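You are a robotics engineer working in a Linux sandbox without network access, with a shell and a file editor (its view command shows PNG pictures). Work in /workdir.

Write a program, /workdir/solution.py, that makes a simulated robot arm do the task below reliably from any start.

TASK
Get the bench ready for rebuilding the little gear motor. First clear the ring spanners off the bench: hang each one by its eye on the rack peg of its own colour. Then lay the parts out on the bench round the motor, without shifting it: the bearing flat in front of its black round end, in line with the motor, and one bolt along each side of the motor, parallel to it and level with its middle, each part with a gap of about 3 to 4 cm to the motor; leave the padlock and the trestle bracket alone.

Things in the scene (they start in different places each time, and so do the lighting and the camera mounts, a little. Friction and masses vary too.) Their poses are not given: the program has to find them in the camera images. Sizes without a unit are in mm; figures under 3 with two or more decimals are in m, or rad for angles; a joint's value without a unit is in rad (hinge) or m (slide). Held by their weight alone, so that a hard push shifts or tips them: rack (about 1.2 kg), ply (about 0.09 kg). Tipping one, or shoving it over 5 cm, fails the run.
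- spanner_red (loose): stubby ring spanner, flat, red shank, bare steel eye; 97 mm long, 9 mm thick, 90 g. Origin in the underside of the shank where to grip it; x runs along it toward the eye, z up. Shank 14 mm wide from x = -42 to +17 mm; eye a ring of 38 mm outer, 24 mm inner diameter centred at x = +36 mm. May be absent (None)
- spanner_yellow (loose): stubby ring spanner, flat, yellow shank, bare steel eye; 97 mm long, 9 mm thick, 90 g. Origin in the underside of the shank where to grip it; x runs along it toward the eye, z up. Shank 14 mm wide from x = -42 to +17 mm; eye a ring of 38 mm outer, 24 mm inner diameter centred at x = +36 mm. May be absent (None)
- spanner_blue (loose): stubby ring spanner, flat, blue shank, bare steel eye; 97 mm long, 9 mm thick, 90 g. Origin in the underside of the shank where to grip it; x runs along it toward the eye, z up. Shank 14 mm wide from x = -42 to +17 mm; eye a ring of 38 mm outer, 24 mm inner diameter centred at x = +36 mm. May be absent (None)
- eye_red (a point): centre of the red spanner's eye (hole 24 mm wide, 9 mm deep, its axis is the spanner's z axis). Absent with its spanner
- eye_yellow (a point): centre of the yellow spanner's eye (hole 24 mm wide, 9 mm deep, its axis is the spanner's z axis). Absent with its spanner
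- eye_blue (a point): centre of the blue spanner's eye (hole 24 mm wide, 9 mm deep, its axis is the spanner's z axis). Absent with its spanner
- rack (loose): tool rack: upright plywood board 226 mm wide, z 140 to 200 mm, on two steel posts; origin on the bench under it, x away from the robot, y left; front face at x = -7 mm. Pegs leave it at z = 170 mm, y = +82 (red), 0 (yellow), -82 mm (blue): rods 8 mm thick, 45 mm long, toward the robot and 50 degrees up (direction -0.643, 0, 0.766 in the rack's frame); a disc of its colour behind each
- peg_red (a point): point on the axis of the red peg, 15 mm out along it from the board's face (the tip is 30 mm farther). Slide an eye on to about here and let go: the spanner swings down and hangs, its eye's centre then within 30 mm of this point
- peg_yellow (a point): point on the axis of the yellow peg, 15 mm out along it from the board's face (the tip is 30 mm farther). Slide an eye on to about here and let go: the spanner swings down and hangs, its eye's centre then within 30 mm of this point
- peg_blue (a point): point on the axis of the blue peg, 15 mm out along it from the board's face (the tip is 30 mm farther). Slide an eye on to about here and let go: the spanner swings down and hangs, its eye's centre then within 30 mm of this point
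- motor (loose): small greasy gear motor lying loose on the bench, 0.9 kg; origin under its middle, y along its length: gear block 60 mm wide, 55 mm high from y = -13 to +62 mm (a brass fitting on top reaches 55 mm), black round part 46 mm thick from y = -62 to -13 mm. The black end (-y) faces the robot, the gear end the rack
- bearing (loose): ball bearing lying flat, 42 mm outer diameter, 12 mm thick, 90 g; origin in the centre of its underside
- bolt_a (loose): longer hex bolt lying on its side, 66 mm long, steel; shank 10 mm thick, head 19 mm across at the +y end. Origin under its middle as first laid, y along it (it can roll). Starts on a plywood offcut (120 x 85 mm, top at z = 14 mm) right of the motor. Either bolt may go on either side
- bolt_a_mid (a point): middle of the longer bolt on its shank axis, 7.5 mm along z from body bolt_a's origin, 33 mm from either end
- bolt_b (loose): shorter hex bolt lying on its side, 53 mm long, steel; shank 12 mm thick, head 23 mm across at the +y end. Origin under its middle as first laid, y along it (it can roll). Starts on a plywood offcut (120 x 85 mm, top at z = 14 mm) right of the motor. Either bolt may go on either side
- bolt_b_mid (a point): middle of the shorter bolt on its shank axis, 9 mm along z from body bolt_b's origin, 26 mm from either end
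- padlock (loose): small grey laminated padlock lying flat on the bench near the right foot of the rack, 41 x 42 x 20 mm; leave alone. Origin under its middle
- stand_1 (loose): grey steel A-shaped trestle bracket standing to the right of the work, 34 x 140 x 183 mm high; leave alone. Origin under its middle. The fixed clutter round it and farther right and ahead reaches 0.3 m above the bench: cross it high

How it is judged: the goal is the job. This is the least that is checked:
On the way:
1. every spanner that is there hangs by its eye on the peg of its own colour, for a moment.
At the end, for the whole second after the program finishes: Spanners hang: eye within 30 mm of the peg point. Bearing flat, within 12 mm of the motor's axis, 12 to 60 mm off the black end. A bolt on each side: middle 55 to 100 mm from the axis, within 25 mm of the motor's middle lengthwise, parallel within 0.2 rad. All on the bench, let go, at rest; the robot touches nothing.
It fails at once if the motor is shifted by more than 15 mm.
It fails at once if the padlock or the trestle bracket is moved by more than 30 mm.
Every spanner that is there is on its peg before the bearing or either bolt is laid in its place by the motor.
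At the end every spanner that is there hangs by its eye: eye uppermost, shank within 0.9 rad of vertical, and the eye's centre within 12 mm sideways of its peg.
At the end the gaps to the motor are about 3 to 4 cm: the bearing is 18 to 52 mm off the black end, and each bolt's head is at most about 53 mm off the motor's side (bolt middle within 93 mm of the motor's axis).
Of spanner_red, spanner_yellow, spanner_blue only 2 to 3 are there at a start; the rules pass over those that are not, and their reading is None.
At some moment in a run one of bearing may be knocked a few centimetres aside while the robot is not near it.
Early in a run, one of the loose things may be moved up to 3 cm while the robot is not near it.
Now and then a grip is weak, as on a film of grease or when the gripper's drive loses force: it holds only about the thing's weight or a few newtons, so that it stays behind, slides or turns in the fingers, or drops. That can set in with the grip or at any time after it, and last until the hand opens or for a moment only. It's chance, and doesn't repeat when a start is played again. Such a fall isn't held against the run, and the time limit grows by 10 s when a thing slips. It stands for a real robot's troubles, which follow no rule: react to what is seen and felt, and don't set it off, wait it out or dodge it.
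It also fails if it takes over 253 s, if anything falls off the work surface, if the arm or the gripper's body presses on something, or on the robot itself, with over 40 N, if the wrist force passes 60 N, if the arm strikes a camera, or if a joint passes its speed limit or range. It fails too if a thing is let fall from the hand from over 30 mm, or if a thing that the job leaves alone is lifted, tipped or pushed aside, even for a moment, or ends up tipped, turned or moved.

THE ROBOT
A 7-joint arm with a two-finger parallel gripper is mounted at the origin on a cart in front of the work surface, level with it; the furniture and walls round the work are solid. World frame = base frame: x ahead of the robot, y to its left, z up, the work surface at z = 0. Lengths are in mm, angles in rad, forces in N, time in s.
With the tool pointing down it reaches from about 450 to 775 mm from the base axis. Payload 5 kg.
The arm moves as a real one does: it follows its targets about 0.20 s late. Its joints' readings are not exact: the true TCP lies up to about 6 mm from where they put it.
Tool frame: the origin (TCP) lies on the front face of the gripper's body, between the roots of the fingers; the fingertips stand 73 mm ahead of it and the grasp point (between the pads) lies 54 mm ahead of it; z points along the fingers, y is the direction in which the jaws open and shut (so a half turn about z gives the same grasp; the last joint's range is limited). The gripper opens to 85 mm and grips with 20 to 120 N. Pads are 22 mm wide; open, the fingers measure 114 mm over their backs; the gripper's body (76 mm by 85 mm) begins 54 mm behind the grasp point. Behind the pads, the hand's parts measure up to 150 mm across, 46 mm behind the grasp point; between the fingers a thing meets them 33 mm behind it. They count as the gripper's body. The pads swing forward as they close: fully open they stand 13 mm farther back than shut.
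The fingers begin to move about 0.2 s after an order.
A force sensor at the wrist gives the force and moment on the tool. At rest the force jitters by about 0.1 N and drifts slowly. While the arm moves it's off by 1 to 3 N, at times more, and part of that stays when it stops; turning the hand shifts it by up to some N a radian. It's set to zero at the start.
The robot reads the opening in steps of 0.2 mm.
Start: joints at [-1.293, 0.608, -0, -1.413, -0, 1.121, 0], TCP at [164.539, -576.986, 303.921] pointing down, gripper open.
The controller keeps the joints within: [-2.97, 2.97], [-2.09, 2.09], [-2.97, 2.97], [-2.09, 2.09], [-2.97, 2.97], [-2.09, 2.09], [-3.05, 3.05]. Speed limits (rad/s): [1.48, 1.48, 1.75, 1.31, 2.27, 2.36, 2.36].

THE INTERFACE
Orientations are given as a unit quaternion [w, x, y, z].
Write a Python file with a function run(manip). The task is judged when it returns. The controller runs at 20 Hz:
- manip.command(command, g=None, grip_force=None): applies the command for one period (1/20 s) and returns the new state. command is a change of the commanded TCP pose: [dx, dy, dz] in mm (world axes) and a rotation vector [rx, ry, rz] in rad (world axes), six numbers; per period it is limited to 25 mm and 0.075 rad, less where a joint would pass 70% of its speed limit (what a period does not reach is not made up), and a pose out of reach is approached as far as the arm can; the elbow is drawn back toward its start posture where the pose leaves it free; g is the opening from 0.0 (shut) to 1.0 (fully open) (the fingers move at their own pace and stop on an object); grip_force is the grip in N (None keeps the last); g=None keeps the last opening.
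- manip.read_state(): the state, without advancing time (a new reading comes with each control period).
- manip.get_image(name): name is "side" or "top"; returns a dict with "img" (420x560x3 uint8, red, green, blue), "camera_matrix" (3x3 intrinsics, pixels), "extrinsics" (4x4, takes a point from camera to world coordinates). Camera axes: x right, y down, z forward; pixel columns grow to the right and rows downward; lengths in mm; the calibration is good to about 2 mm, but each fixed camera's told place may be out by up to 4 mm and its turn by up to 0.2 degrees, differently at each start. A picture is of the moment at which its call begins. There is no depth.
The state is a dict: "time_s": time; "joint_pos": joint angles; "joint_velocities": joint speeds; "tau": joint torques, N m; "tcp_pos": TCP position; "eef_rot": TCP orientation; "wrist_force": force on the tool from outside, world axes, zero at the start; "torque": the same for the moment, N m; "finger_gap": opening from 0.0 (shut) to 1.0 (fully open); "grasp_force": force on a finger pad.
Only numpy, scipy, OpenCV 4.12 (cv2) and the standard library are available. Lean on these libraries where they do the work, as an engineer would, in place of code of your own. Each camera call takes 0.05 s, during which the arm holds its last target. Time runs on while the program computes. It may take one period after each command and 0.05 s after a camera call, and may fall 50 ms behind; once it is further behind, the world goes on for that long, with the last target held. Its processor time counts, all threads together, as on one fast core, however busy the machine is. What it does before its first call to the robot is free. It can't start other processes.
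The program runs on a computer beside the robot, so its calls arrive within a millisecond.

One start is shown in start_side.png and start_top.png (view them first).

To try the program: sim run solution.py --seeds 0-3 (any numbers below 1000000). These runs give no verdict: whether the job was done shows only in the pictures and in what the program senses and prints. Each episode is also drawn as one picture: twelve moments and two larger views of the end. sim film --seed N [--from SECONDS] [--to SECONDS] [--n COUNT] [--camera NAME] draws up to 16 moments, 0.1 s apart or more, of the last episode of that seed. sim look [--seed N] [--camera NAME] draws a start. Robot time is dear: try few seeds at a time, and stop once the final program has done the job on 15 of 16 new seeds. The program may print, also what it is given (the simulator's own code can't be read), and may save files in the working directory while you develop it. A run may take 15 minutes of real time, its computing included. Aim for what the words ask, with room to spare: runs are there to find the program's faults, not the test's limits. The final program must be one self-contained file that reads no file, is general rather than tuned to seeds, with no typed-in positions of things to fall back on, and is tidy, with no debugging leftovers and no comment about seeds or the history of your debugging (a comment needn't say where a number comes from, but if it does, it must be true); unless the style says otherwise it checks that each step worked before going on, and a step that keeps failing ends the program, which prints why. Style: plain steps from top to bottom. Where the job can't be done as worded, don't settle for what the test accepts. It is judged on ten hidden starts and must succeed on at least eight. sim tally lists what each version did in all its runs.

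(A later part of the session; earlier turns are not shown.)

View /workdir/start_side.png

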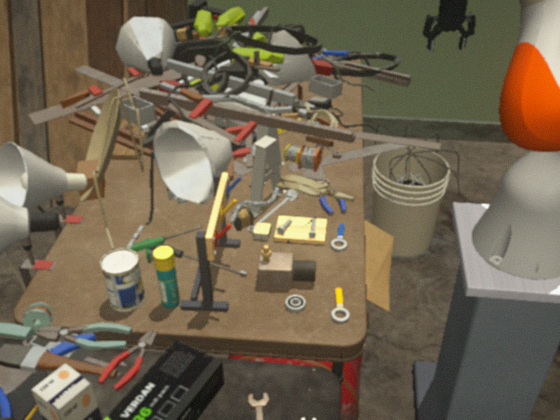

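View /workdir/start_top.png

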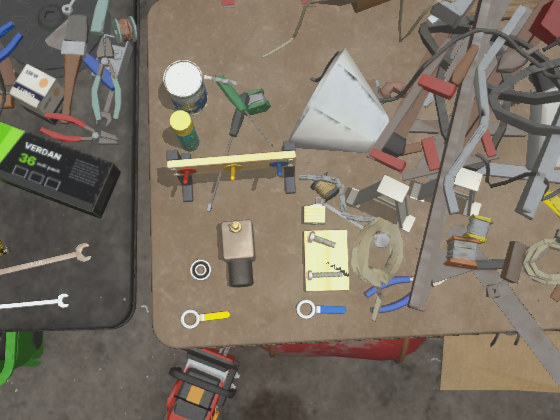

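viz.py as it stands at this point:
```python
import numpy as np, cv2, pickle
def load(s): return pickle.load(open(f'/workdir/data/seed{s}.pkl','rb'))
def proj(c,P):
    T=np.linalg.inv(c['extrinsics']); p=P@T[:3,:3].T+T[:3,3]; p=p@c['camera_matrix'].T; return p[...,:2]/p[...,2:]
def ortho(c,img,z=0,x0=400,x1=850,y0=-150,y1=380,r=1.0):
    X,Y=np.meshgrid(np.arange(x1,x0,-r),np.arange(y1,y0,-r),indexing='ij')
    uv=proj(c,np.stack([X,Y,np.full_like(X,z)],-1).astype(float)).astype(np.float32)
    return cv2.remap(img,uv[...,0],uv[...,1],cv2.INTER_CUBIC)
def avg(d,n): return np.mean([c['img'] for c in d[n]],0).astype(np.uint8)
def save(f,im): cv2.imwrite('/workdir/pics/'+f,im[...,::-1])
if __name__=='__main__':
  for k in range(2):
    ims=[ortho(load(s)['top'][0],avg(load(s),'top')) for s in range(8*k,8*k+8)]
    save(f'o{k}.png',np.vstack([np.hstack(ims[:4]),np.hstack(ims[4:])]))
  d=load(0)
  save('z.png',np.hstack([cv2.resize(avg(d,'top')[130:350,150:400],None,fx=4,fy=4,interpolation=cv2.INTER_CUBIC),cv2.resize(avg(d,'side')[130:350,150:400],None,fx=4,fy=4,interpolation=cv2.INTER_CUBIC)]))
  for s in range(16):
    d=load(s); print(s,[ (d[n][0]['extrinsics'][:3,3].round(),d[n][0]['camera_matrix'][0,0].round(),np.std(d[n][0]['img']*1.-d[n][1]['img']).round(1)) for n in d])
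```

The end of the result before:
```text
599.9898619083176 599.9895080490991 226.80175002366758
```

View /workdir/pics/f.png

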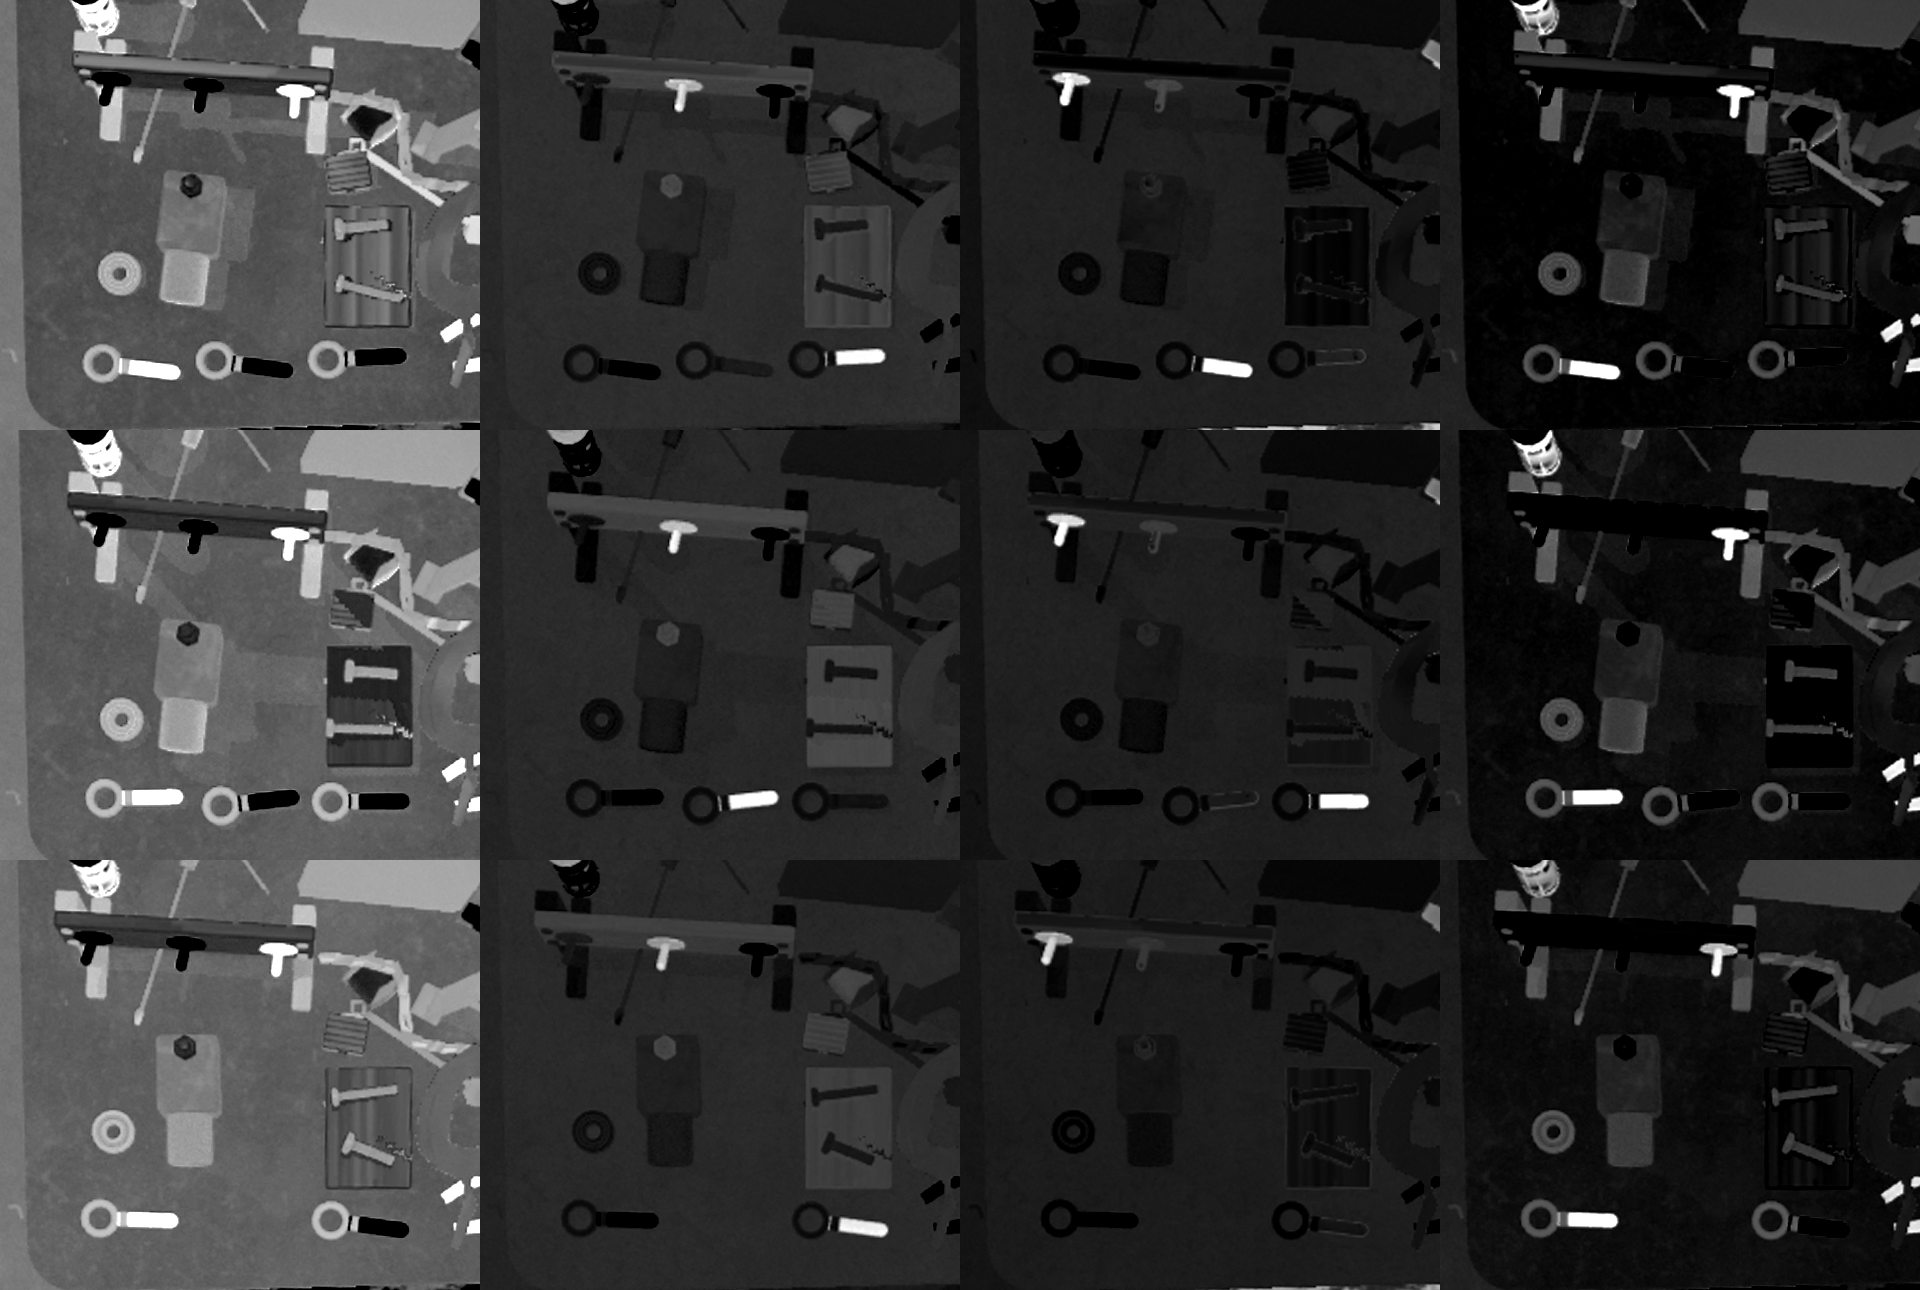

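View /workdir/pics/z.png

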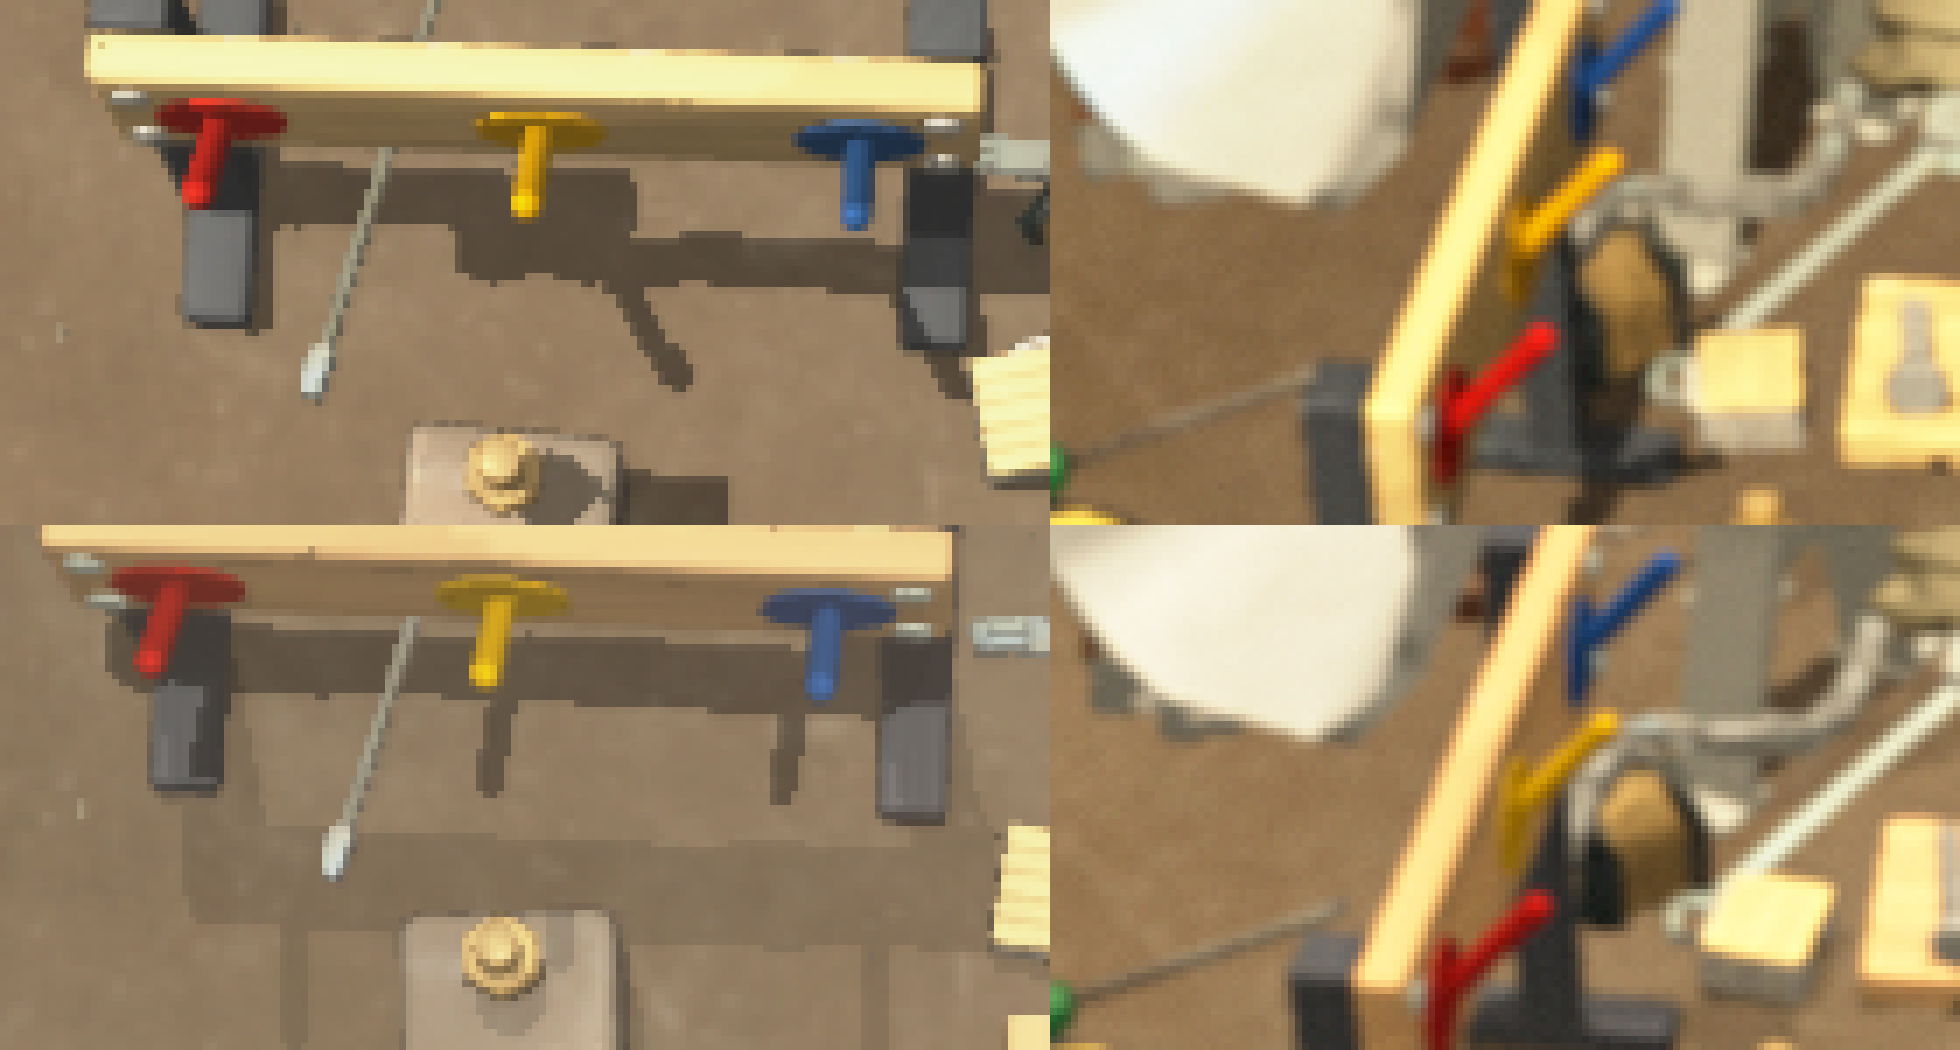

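```bash
cd /workdir; cat > vis.py <<'E'
import cv2
import numpy as np
from scipy.optimize import minimize
from scipy.spatial.transform import Rotation

cv2.setNumThreads(1)

PEG_Y = {"red": 82.0, "yellow": 0.0, "blue": -82.0}
PEG_DIR = np.array([-0.643, 0.0, 0.766])
PEG_LENGTH = 45.0
EYE = np.array([36.0, 0.0, 4.5])
WORK_AREA = ((380.0, 760.0), (-70.0, 370.0))


def pose(xyz=(0, 0, 0), yaw=0.0, pitch=0.0, roll=0.0):
    """4x4 transform from a position and turns about z, then y, then x."""
    T = np.eye(4)
    T[:3, :3] = Rotation.from_euler("ZYX", [yaw, pitch, roll]).as_matrix()
    T[:3, 3] = xyz
    return T


def apply(T, points):
    return np.asarray(points, float) @ T[:3, :3].T + T[:3, 3]


def yaw_of(T):
    return np.arctan2(T[1, 0], T[0, 0])


def wrap(angle):
    return (angle + np.pi) % (2 * np.pi) - np.pi


def box(x, y, z):
    return np.array([(a, b, c) for a in x for b in y for c in z], float)


def rod(start, end, radius):
    """Rim points of a cylinder."""
    start, end = np.array(start, float), np.array(end, float)
    across = np.linalg.svd((end - start)[None])[2][1:]
    angles = np.arange(16) * np.pi / 8
    rim = radius * np.column_stack([np.cos(angles), np.sin(angles)]) @ across
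    return np.vstack([start + rim, end + rim])


def ring(x, inner, outer, z):
    """Convex pieces of a ring whose axis is parallel to z."""
    angles = np.linspace(0, 2 * np.pi, 15)
    return [np.array([(x + r * np.cos(a), r * np.sin(a), h)
                      for a in pair for r in (inner, outer) for h in z])
            for pair in zip(angles, angles[1:])]


def spanner_model(colour):
    steel = ring(36, 12, 19, (0, 9)) + [box((9, 19), (-7, 7), (0, 9))]
    return {"grey": [(piece, 1) for piece in steel],
            colour: [(box((-41, 7), (-7, 7), (0, 9)), 1)]}


def peg_root(colour):
    return np.array([-7.0, PEG_Y[colour], 170.0])


def peg_model(colour):
    root = peg_root(colour)
    return {colour: [(rod(root, root - (1, 0, 0), 16), 1),
                     (rod(root, root + PEG_LENGTH * PEG_DIR, 4), 1)]}


def bolt_model(length, shank, head, head_length):
    end, z = length / 2, 0.0
    return {"grey": [(rod((-end, 0, z), (end, 0, z), shank / 2), 1),
                     (rod((end - head_length, 0, z), (end, 0, z), head / 2), 1)]}


RACK = {**peg_model("red"), **peg_model("yellow"), **peg_model("blue"),
        "light": [(box((-7, 7), (-113, 113), (200,)), 1)]}
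_BLOCK, _CAN = box((-13, 62), (-30, 30), (0, 52)), rod((-62, 0, 25), (-13, 0, 25), 23)
_BRASS = rod((42, 0, 55), (42, 0, 70), 10)
MOTOR = {"grey": [(_BLOCK, 0.35), (_CAN, 1), (_BRASS, -0.6)],
         "light": [(_BLOCK, 0.5), (_CAN, -1), (_BRASS, 1)]}
BEARING = {"grey": [(piece, 1) for piece in ring(0, 7, 21, (0, 12))],
           "light": [(rod((0, 0, 11), (0, 0, 12), r), v) for r, v in ((21, 1), (17, -1), (11, 1), (7, 0))]}
BOLTS = {"long bolt": bolt_model(66, 10, 18, 7), "short bolt": bolt_model(53, 12, 22, 8)}


class View:
    """One camera's picture, as feature maps that change little with the lighting."""

    def __init__(self, shots):
        self.img = np.mean([shot["img"] for shot in shots], axis=0, dtype=np.float32)
        world_to_camera = np.linalg.inv(shots[0]["extrinsics"])
        self.P = np.asarray(shots[0]["camera_matrix"]) @ world_to_camera[:3]
        r, g, b = cv2.split(self.img + 4)
        total = r + g + b
        ramp = lambda value, low, high: np.clip((value - low) / (high - low), 0, 1)
        blue = ramp((b - r) / total, 0.05, 0.25)
        tint = np.log(b / r)
        corners = self.project(box(*WORK_AREA, (0,))).astype(int)
        (self.u0, self.v0), (self.u1, self.v1) = corners.min(0), corners.max(0)
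        bench = np.median(tint[self.v0:self.v1, self.u0:self.u1])
        self.maps = {"red": ramp((r - np.maximum(g, b)) / total, 0.15, 0.40),
                     "yellow": ramp((np.minimum(r, g) - b) / total, 0.19, 0.36),
                     "blue": blue,
                     "grey": np.clip(tint - bench, -0.1, 0.4) * (1 - blue) / 0.35,
                     "light": np.log(total)}

    def project(self, points):
        p = np.asarray(points, float) @ self.P[:, :3].T + self.P[:, 3]
        return p[..., :2] / p[..., 2:]

    def on_plane(self, pixel, z):
        rows = self.P[:2] - np.outer(pixel, self.P[2])
        return np.append(np.linalg.solve(rows[:, :2], -rows[:, 2] * z - rows[:, 3]), z)

    def window(self, solids, T, margin):
        pixels = self.project(apply(T, np.vstack([points for points, _ in solids])))
        low = np.floor(pixels.min(0)).astype(int) - margin
        return low, np.ceil(pixels.max(0)).astype(int) + margin + 1 - low

    def paint(self, solids, T, corner, size):
        fine = 4
        canvas = np.zeros((size[1] * fine, size[0] * fine), np.float32)
        P = self.P @ T
        for points, value in solids:
            p = points @ P[:, :3].T + P[:, 3]
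            pixels = ((p[:, :2] / p[:, 2:] - corner + 0.5) * fine - 0.5) * 16
            cv2.fillConvexPoly(canvas, cv2.convexHull(pixels.round().astype(np.int32)), value, shift=4)
        return cv2.GaussianBlur(cv2.resize(canvas, tuple(size), interpolation=cv2.INTER_AREA), (3, 3), 0.6)

    def crop(self, feature, corner, size):
        return cv2.getRectSubPix(self.maps[feature], tuple(size), tuple(corner + (size - 1) / 2))

    def scorer(self, model, T0):
        """A function that gives the correlation of the picture with the model at a pose near T0."""
        layers = []
        for feature, solids in model.items():
            corner, size = self.window(solids, T0, 5)
            shape = (self.paint([(points, 1) for points, _ in solids], T0, corner, size) > 0.3)
            near = cv2.dilate(shape.astype(np.uint8), np.ones((9, 9), np.uint8)) > 0
            seen = self.crop(feature, corner, size)[near]
            layers.append((solids, corner, size, near, unit_contrast(seen, FLAT)))
        return lambda T: np.mean([unit_contrast(self.paint(solids, T, corner, size)[near], 1e-3) @ seen
                                  for solids, corner, size, near, seen in layers])

    def search(self, model, z, yaws, area=WORK_AREA):
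        """Coarse matches of a model lying at height z anywhere in an area: poses, best first."""
        middle = np.append(np.mean(area, axis=1), z)
        everything = [solid for solids in model.values() for solid in solids]
        height = np.mean([apply(pose(middle), points)[:, 2].mean() for points, _ in everything])
        outline = self.project(box(*area, (height,)))
        low = outline.min(0).astype(int)
        span = outline.max(0).astype(int) - low
        anchor = self.project(np.append(middle[:2], height))
        scores = []
        for yaw in yaws:
            T, total = pose(middle, yaw), 0
            for feature, solids in model.items():
                corner, size = self.window(solids, T, 3)
                template = self.paint(solids, T, corner, size)
                seen = self.crop(feature, low + corner - anchor, span + size - 1)
                seen = seen + FLAT * CHECKER[:seen.shape[0], :seen.shape[1]]
                total = total + cv2.matchTemplate(seen, template, cv2.TM_CCOEFF_NORMED)
            scores.append(total)
        best, which = np.max(scores, axis=0), np.argmax(scores, axis=0)
        poses = []
        for _ in range(3):
            v, u = np.unravel_index(best.argmax(), best.shape)
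            poses.append(pose(np.append(self.on_plane(low + (u, v), height)[:2], z), yaws[which[v, u]]))
            cv2.circle(best, (int(u), int(v)), 12, -9.0, -1)
        return poses


FLAT = 0.05
CHECKER = (np.indices((600, 600)).sum(0) % 2 * 2 - 1).astype(np.float32)


def unit_contrast(values, floor):
    values = values - values.mean()
    return values / np.sqrt(values @ values + floor ** 2 * values.size)


def refine(views, model, T, freedoms):
    """Best pose near T and its score.  The freedoms are among x, y, z (world) and yaw, pitch, roll."""
    names = ("x", "y", "z", "yaw", "pitch", "roll")
    index = [names.index(name) for name in freedoms.split()]
    for step in (3.0, 1.0):
        scorers = [view.scorer(model, T) for view in views]

        def moved(values):
            d = np.zeros(6)
            d[index] = values
            return pose(d[:3]) @ T @ pose((0, 0, 0), *(d[3:] / 40))

        simplex = step * np.vstack([np.zeros(len(index)), np.eye(len(index))])
        result = minimize(lambda values: -np.mean([score(moved(values)) for score in scorers]), simplex[0],
                          method="Nelder-Mead",
                          options={"initial_simplex": simplex, "xatol": step / 5, "fatol": 0.003, "maxfev": 150})
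        T = moved(result.x)
    return T, -result.fun
E
cat > t1.py <<'E'
from viz import load,save
from vis import *
import time
def draw(v,im,model,T,k,off,col=(0,255,0)):
    for f,sol in model.items():
        for p,_ in sol:
            cv2.polylines(im,[cv2.convexHull((((v.project(apply(T,p))-off+.5)*k-.5)*16).astype(np.int32))],True,col,1,cv2.LINE_AA,4)
if __name__=='__main__':
  ALL=np.arange(24)*np.pi/12; out=[]
  for s in range(16):
    d=load(s); t=time.process_time(); v=View(d['top'][:1]); sd=View(d['side']); res=[]
    for n,m,z,y in [(c,spanner_model(c),0,ALL) for c in PEG_Y]+[('rack',RACK,0,np.linspace(-.2,.2,9)),('motor',MOTOR,0,np.linspace(-.3,.3,7)),('bear',BEARING,0,[0])]+[(n,m,22,ALL) for n,m in BOLTS.items()]:
        c=v.search(m,z,y); r=[refine([v],m,T,'x y yaw') for T in c[:3 if 'bolt' in n else 1]]; res.append((n,m,r))
    print(s,round(time.process_time()-t,2),*[f"{n} "+'/'.join(f"{sc:.2f}" for T,sc in r)+f" {r[0][0][:2,3].round()}" for n,m,r in res])
    if s in(0,2,11,14):
        off=np.array([150,130]);im=cv2.resize(v.img[130:350,150:390].astype(np.uint8),None,fx=4,fy=4,interpolation=cv2.INTER_CUBIC)
        for n,m,r in res: draw(v,im,m,r[0][0],4,off)
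        out.append(im)
  save('z.png',np.vstack([np.hstack(out[:2]),np.hstack(out[2:])]))
E
python3 t1.py
```

View /workdir/pics/z.png

```text
0 0.34 red 0.47 [438. 245.] yellow 0.93 [441. 123.] blue 0.95 [436. 245.] rack 0.93 [686. 164.] motor 0.82 [561. 193.] bear 0.93 [524. 264.] long bolt 0.80/0.85/0.58 [566.   5.] short bolt 0.96/0.72/0.72 [566.  11.]
1 0.35 red 0.93 [431. 240.] yellow 0.47 [428. 134.] blue 0.93 [427. 135.] rack 0.93 [677. 193.] motor 0.83 [546. 187.] bear 0.94 [525. 272.] long bolt 0.82/0.80/0.77 [497.  17.] short bolt 0.88/0.80/0.77 [558.  23.]
2 0.35 red 0.93 [435. 130.] yellow 0.92 [443.  17.] blue 0.95 [433. 243.] rack 0.92 [679. 167.] motor 0.79 [558. 190.] bear 0.90 [527. 261.] long bolt 0.70/0.64/0.68 [728. 148.] short bolt 0.81/0.75/0.63 [685. 264.]
3 0.33 red 0.91 [436. 233.] yellow 0.90 [429.  12.] blue 0.94 [431. 124.] rack 0.92 [672. 161.] motor 0.85 [545. 179.] bear 0.94 [513. 263.] long bolt 0.84/0.86/0.67 [558.   9.] short bolt 0.93/0.81/0.71 [560.  15.]
4 0.35 red 0.94 [433. 126.] yellow 0.48 [432. 236.] blue 0.95 [432. 236.] rack 0.92 [669. 171.] motor 0.83 [543. 195.] bear 0.93 [509. 266.] long bolt 0.68/0.69/0.70 [718. 169.] short bolt 0.71/0.79/0.73 [503.  23.]
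5 0.33 red 0.48 [439. 236.] yellow 0.94 [439. 126.] blue 0.94 [439. 236.] rack 0.91 [685. 163.] motor 0.83 [551. 184.] bear 0.94 [509. 264.] long bolt 0.62/0.68/0.60 [665. 231.] short bolt 0.73/0.74/0.67 [687.  61.]
6 0.33 red 0.93 [426. 130.] yellow 0.92 [427.   9.] blue 0.94 [436. 235.] rack 0.79 [682. 166.] motor 0.82 [563. 186.] bear 0.92 [518. 264.] long bolt 0.88/0.85/0.73 [564.  15.] short bolt 0.85/0.72/0.77 [508.   9.]
7 0.34 red 0.93 [439. 241.] yellow 0.91 [442.  18.] blue 0.94 [431. 127.] rack 0.92 [684. 187.] motor 0.86 [550. 193.] bear 0.94 [510. 257.] long bolt 0.87/0.77/0.74 [509.  20.] short bolt 0.90/0.77/0.72 [564.  10.]
8 0.34 red 0.94 [426. 239.] yellow 0.93 [428.  14.] blue 0.95 [427. 123.] rack 0.91 [676. 189.] motor 0.82 [558. 180.] bear 0.93 [512. 256.] long bolt 0.81/0.70/0.67 [560.  10.] short bolt 0.77/0.81/0.71 [679.  85.]
9 0.32 red 0.94 [435.  17.] yellow 0.94 [431. 132.] blue 0.95 [431. 241.] rack 0.93 [693. 166.] motor 0.81 [562. 195.] bear 0.92 [534. 268.] long bolt 0.61/0.63/0.62 [699.  19.] short bolt 0.74/0.69/0.63 [698.  62.]
10 0.33 red 0.93 [427. 240.] yellow 0.92 [437. 133.] blue 0.94 [436.  17.] rack 0.92 [686. 168.] motor 0.86 [552. 187.] bear 0.94 [516. 268.] long bolt 0.78/0.81/0.64 [503.   8.] short bolt 0.82/0.62/0.60 [503.  14.]
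11 0.33 red 0.93 [429.  13.] yellow 0.76 [430.  86.] blue 0.94 [433. 240.] rack 0.93 [667. 172.] motor 0.77 [540. 193.] bear 0.91 [511. 259.] long bolt 0.84/0.78/0.71 [500.  22.] short bolt 0.94/0.77/0.81 [556.  10.]
12 0.33 red 0.93 [439. 246.] yellow 0.94 [427. 127.] blue 0.46 [428. 127.] rack 0.92 [675. 190.] motor 0.85 [550. 180.] bear 0.94 [526. 259.] long bolt 0.85/0.71/0.76 [565.  24.] short bolt 0.81/0.77/0.82 [507.  18.]
13 0.34 red 0.47 [743. 286.] yellow 0.91 [435.  14.] blue 0.95 [441. 245.] rack 0.88 [681. 181.] motor 0.86 [557. 190.] bear 0.93 [529. 267.] long bolt 0.84/0.76/0.73 [565.  16.] short bolt 0.82/0.78/0.73 [508.  12.]
14 0.34 red 0.93 [430. 245.] yellow 0.91 [427.  20.] blue 0.94 [433. 134.] rack 0.92 [685. 173.] motor 0.86 [553. 190.] bear 0.94 [513. 269.] long bolt 0.88/0.77/0.62 [564.  30.] short bolt 0.88/0.76/0.72 [505.  17.]
15 0.35 red 0.48 [429. 133.] yellow 0.92 [439. 246.] blue 0.94 [429. 133.] rack 0.79 [678. 189.] motor 0.81 [549. 176.] bear 0.91 [511. 263.] long bolt 0.81/0.80/0.76 [558.  11.] short bolt 0.84/0.74/0.79 [560.  17.]
```

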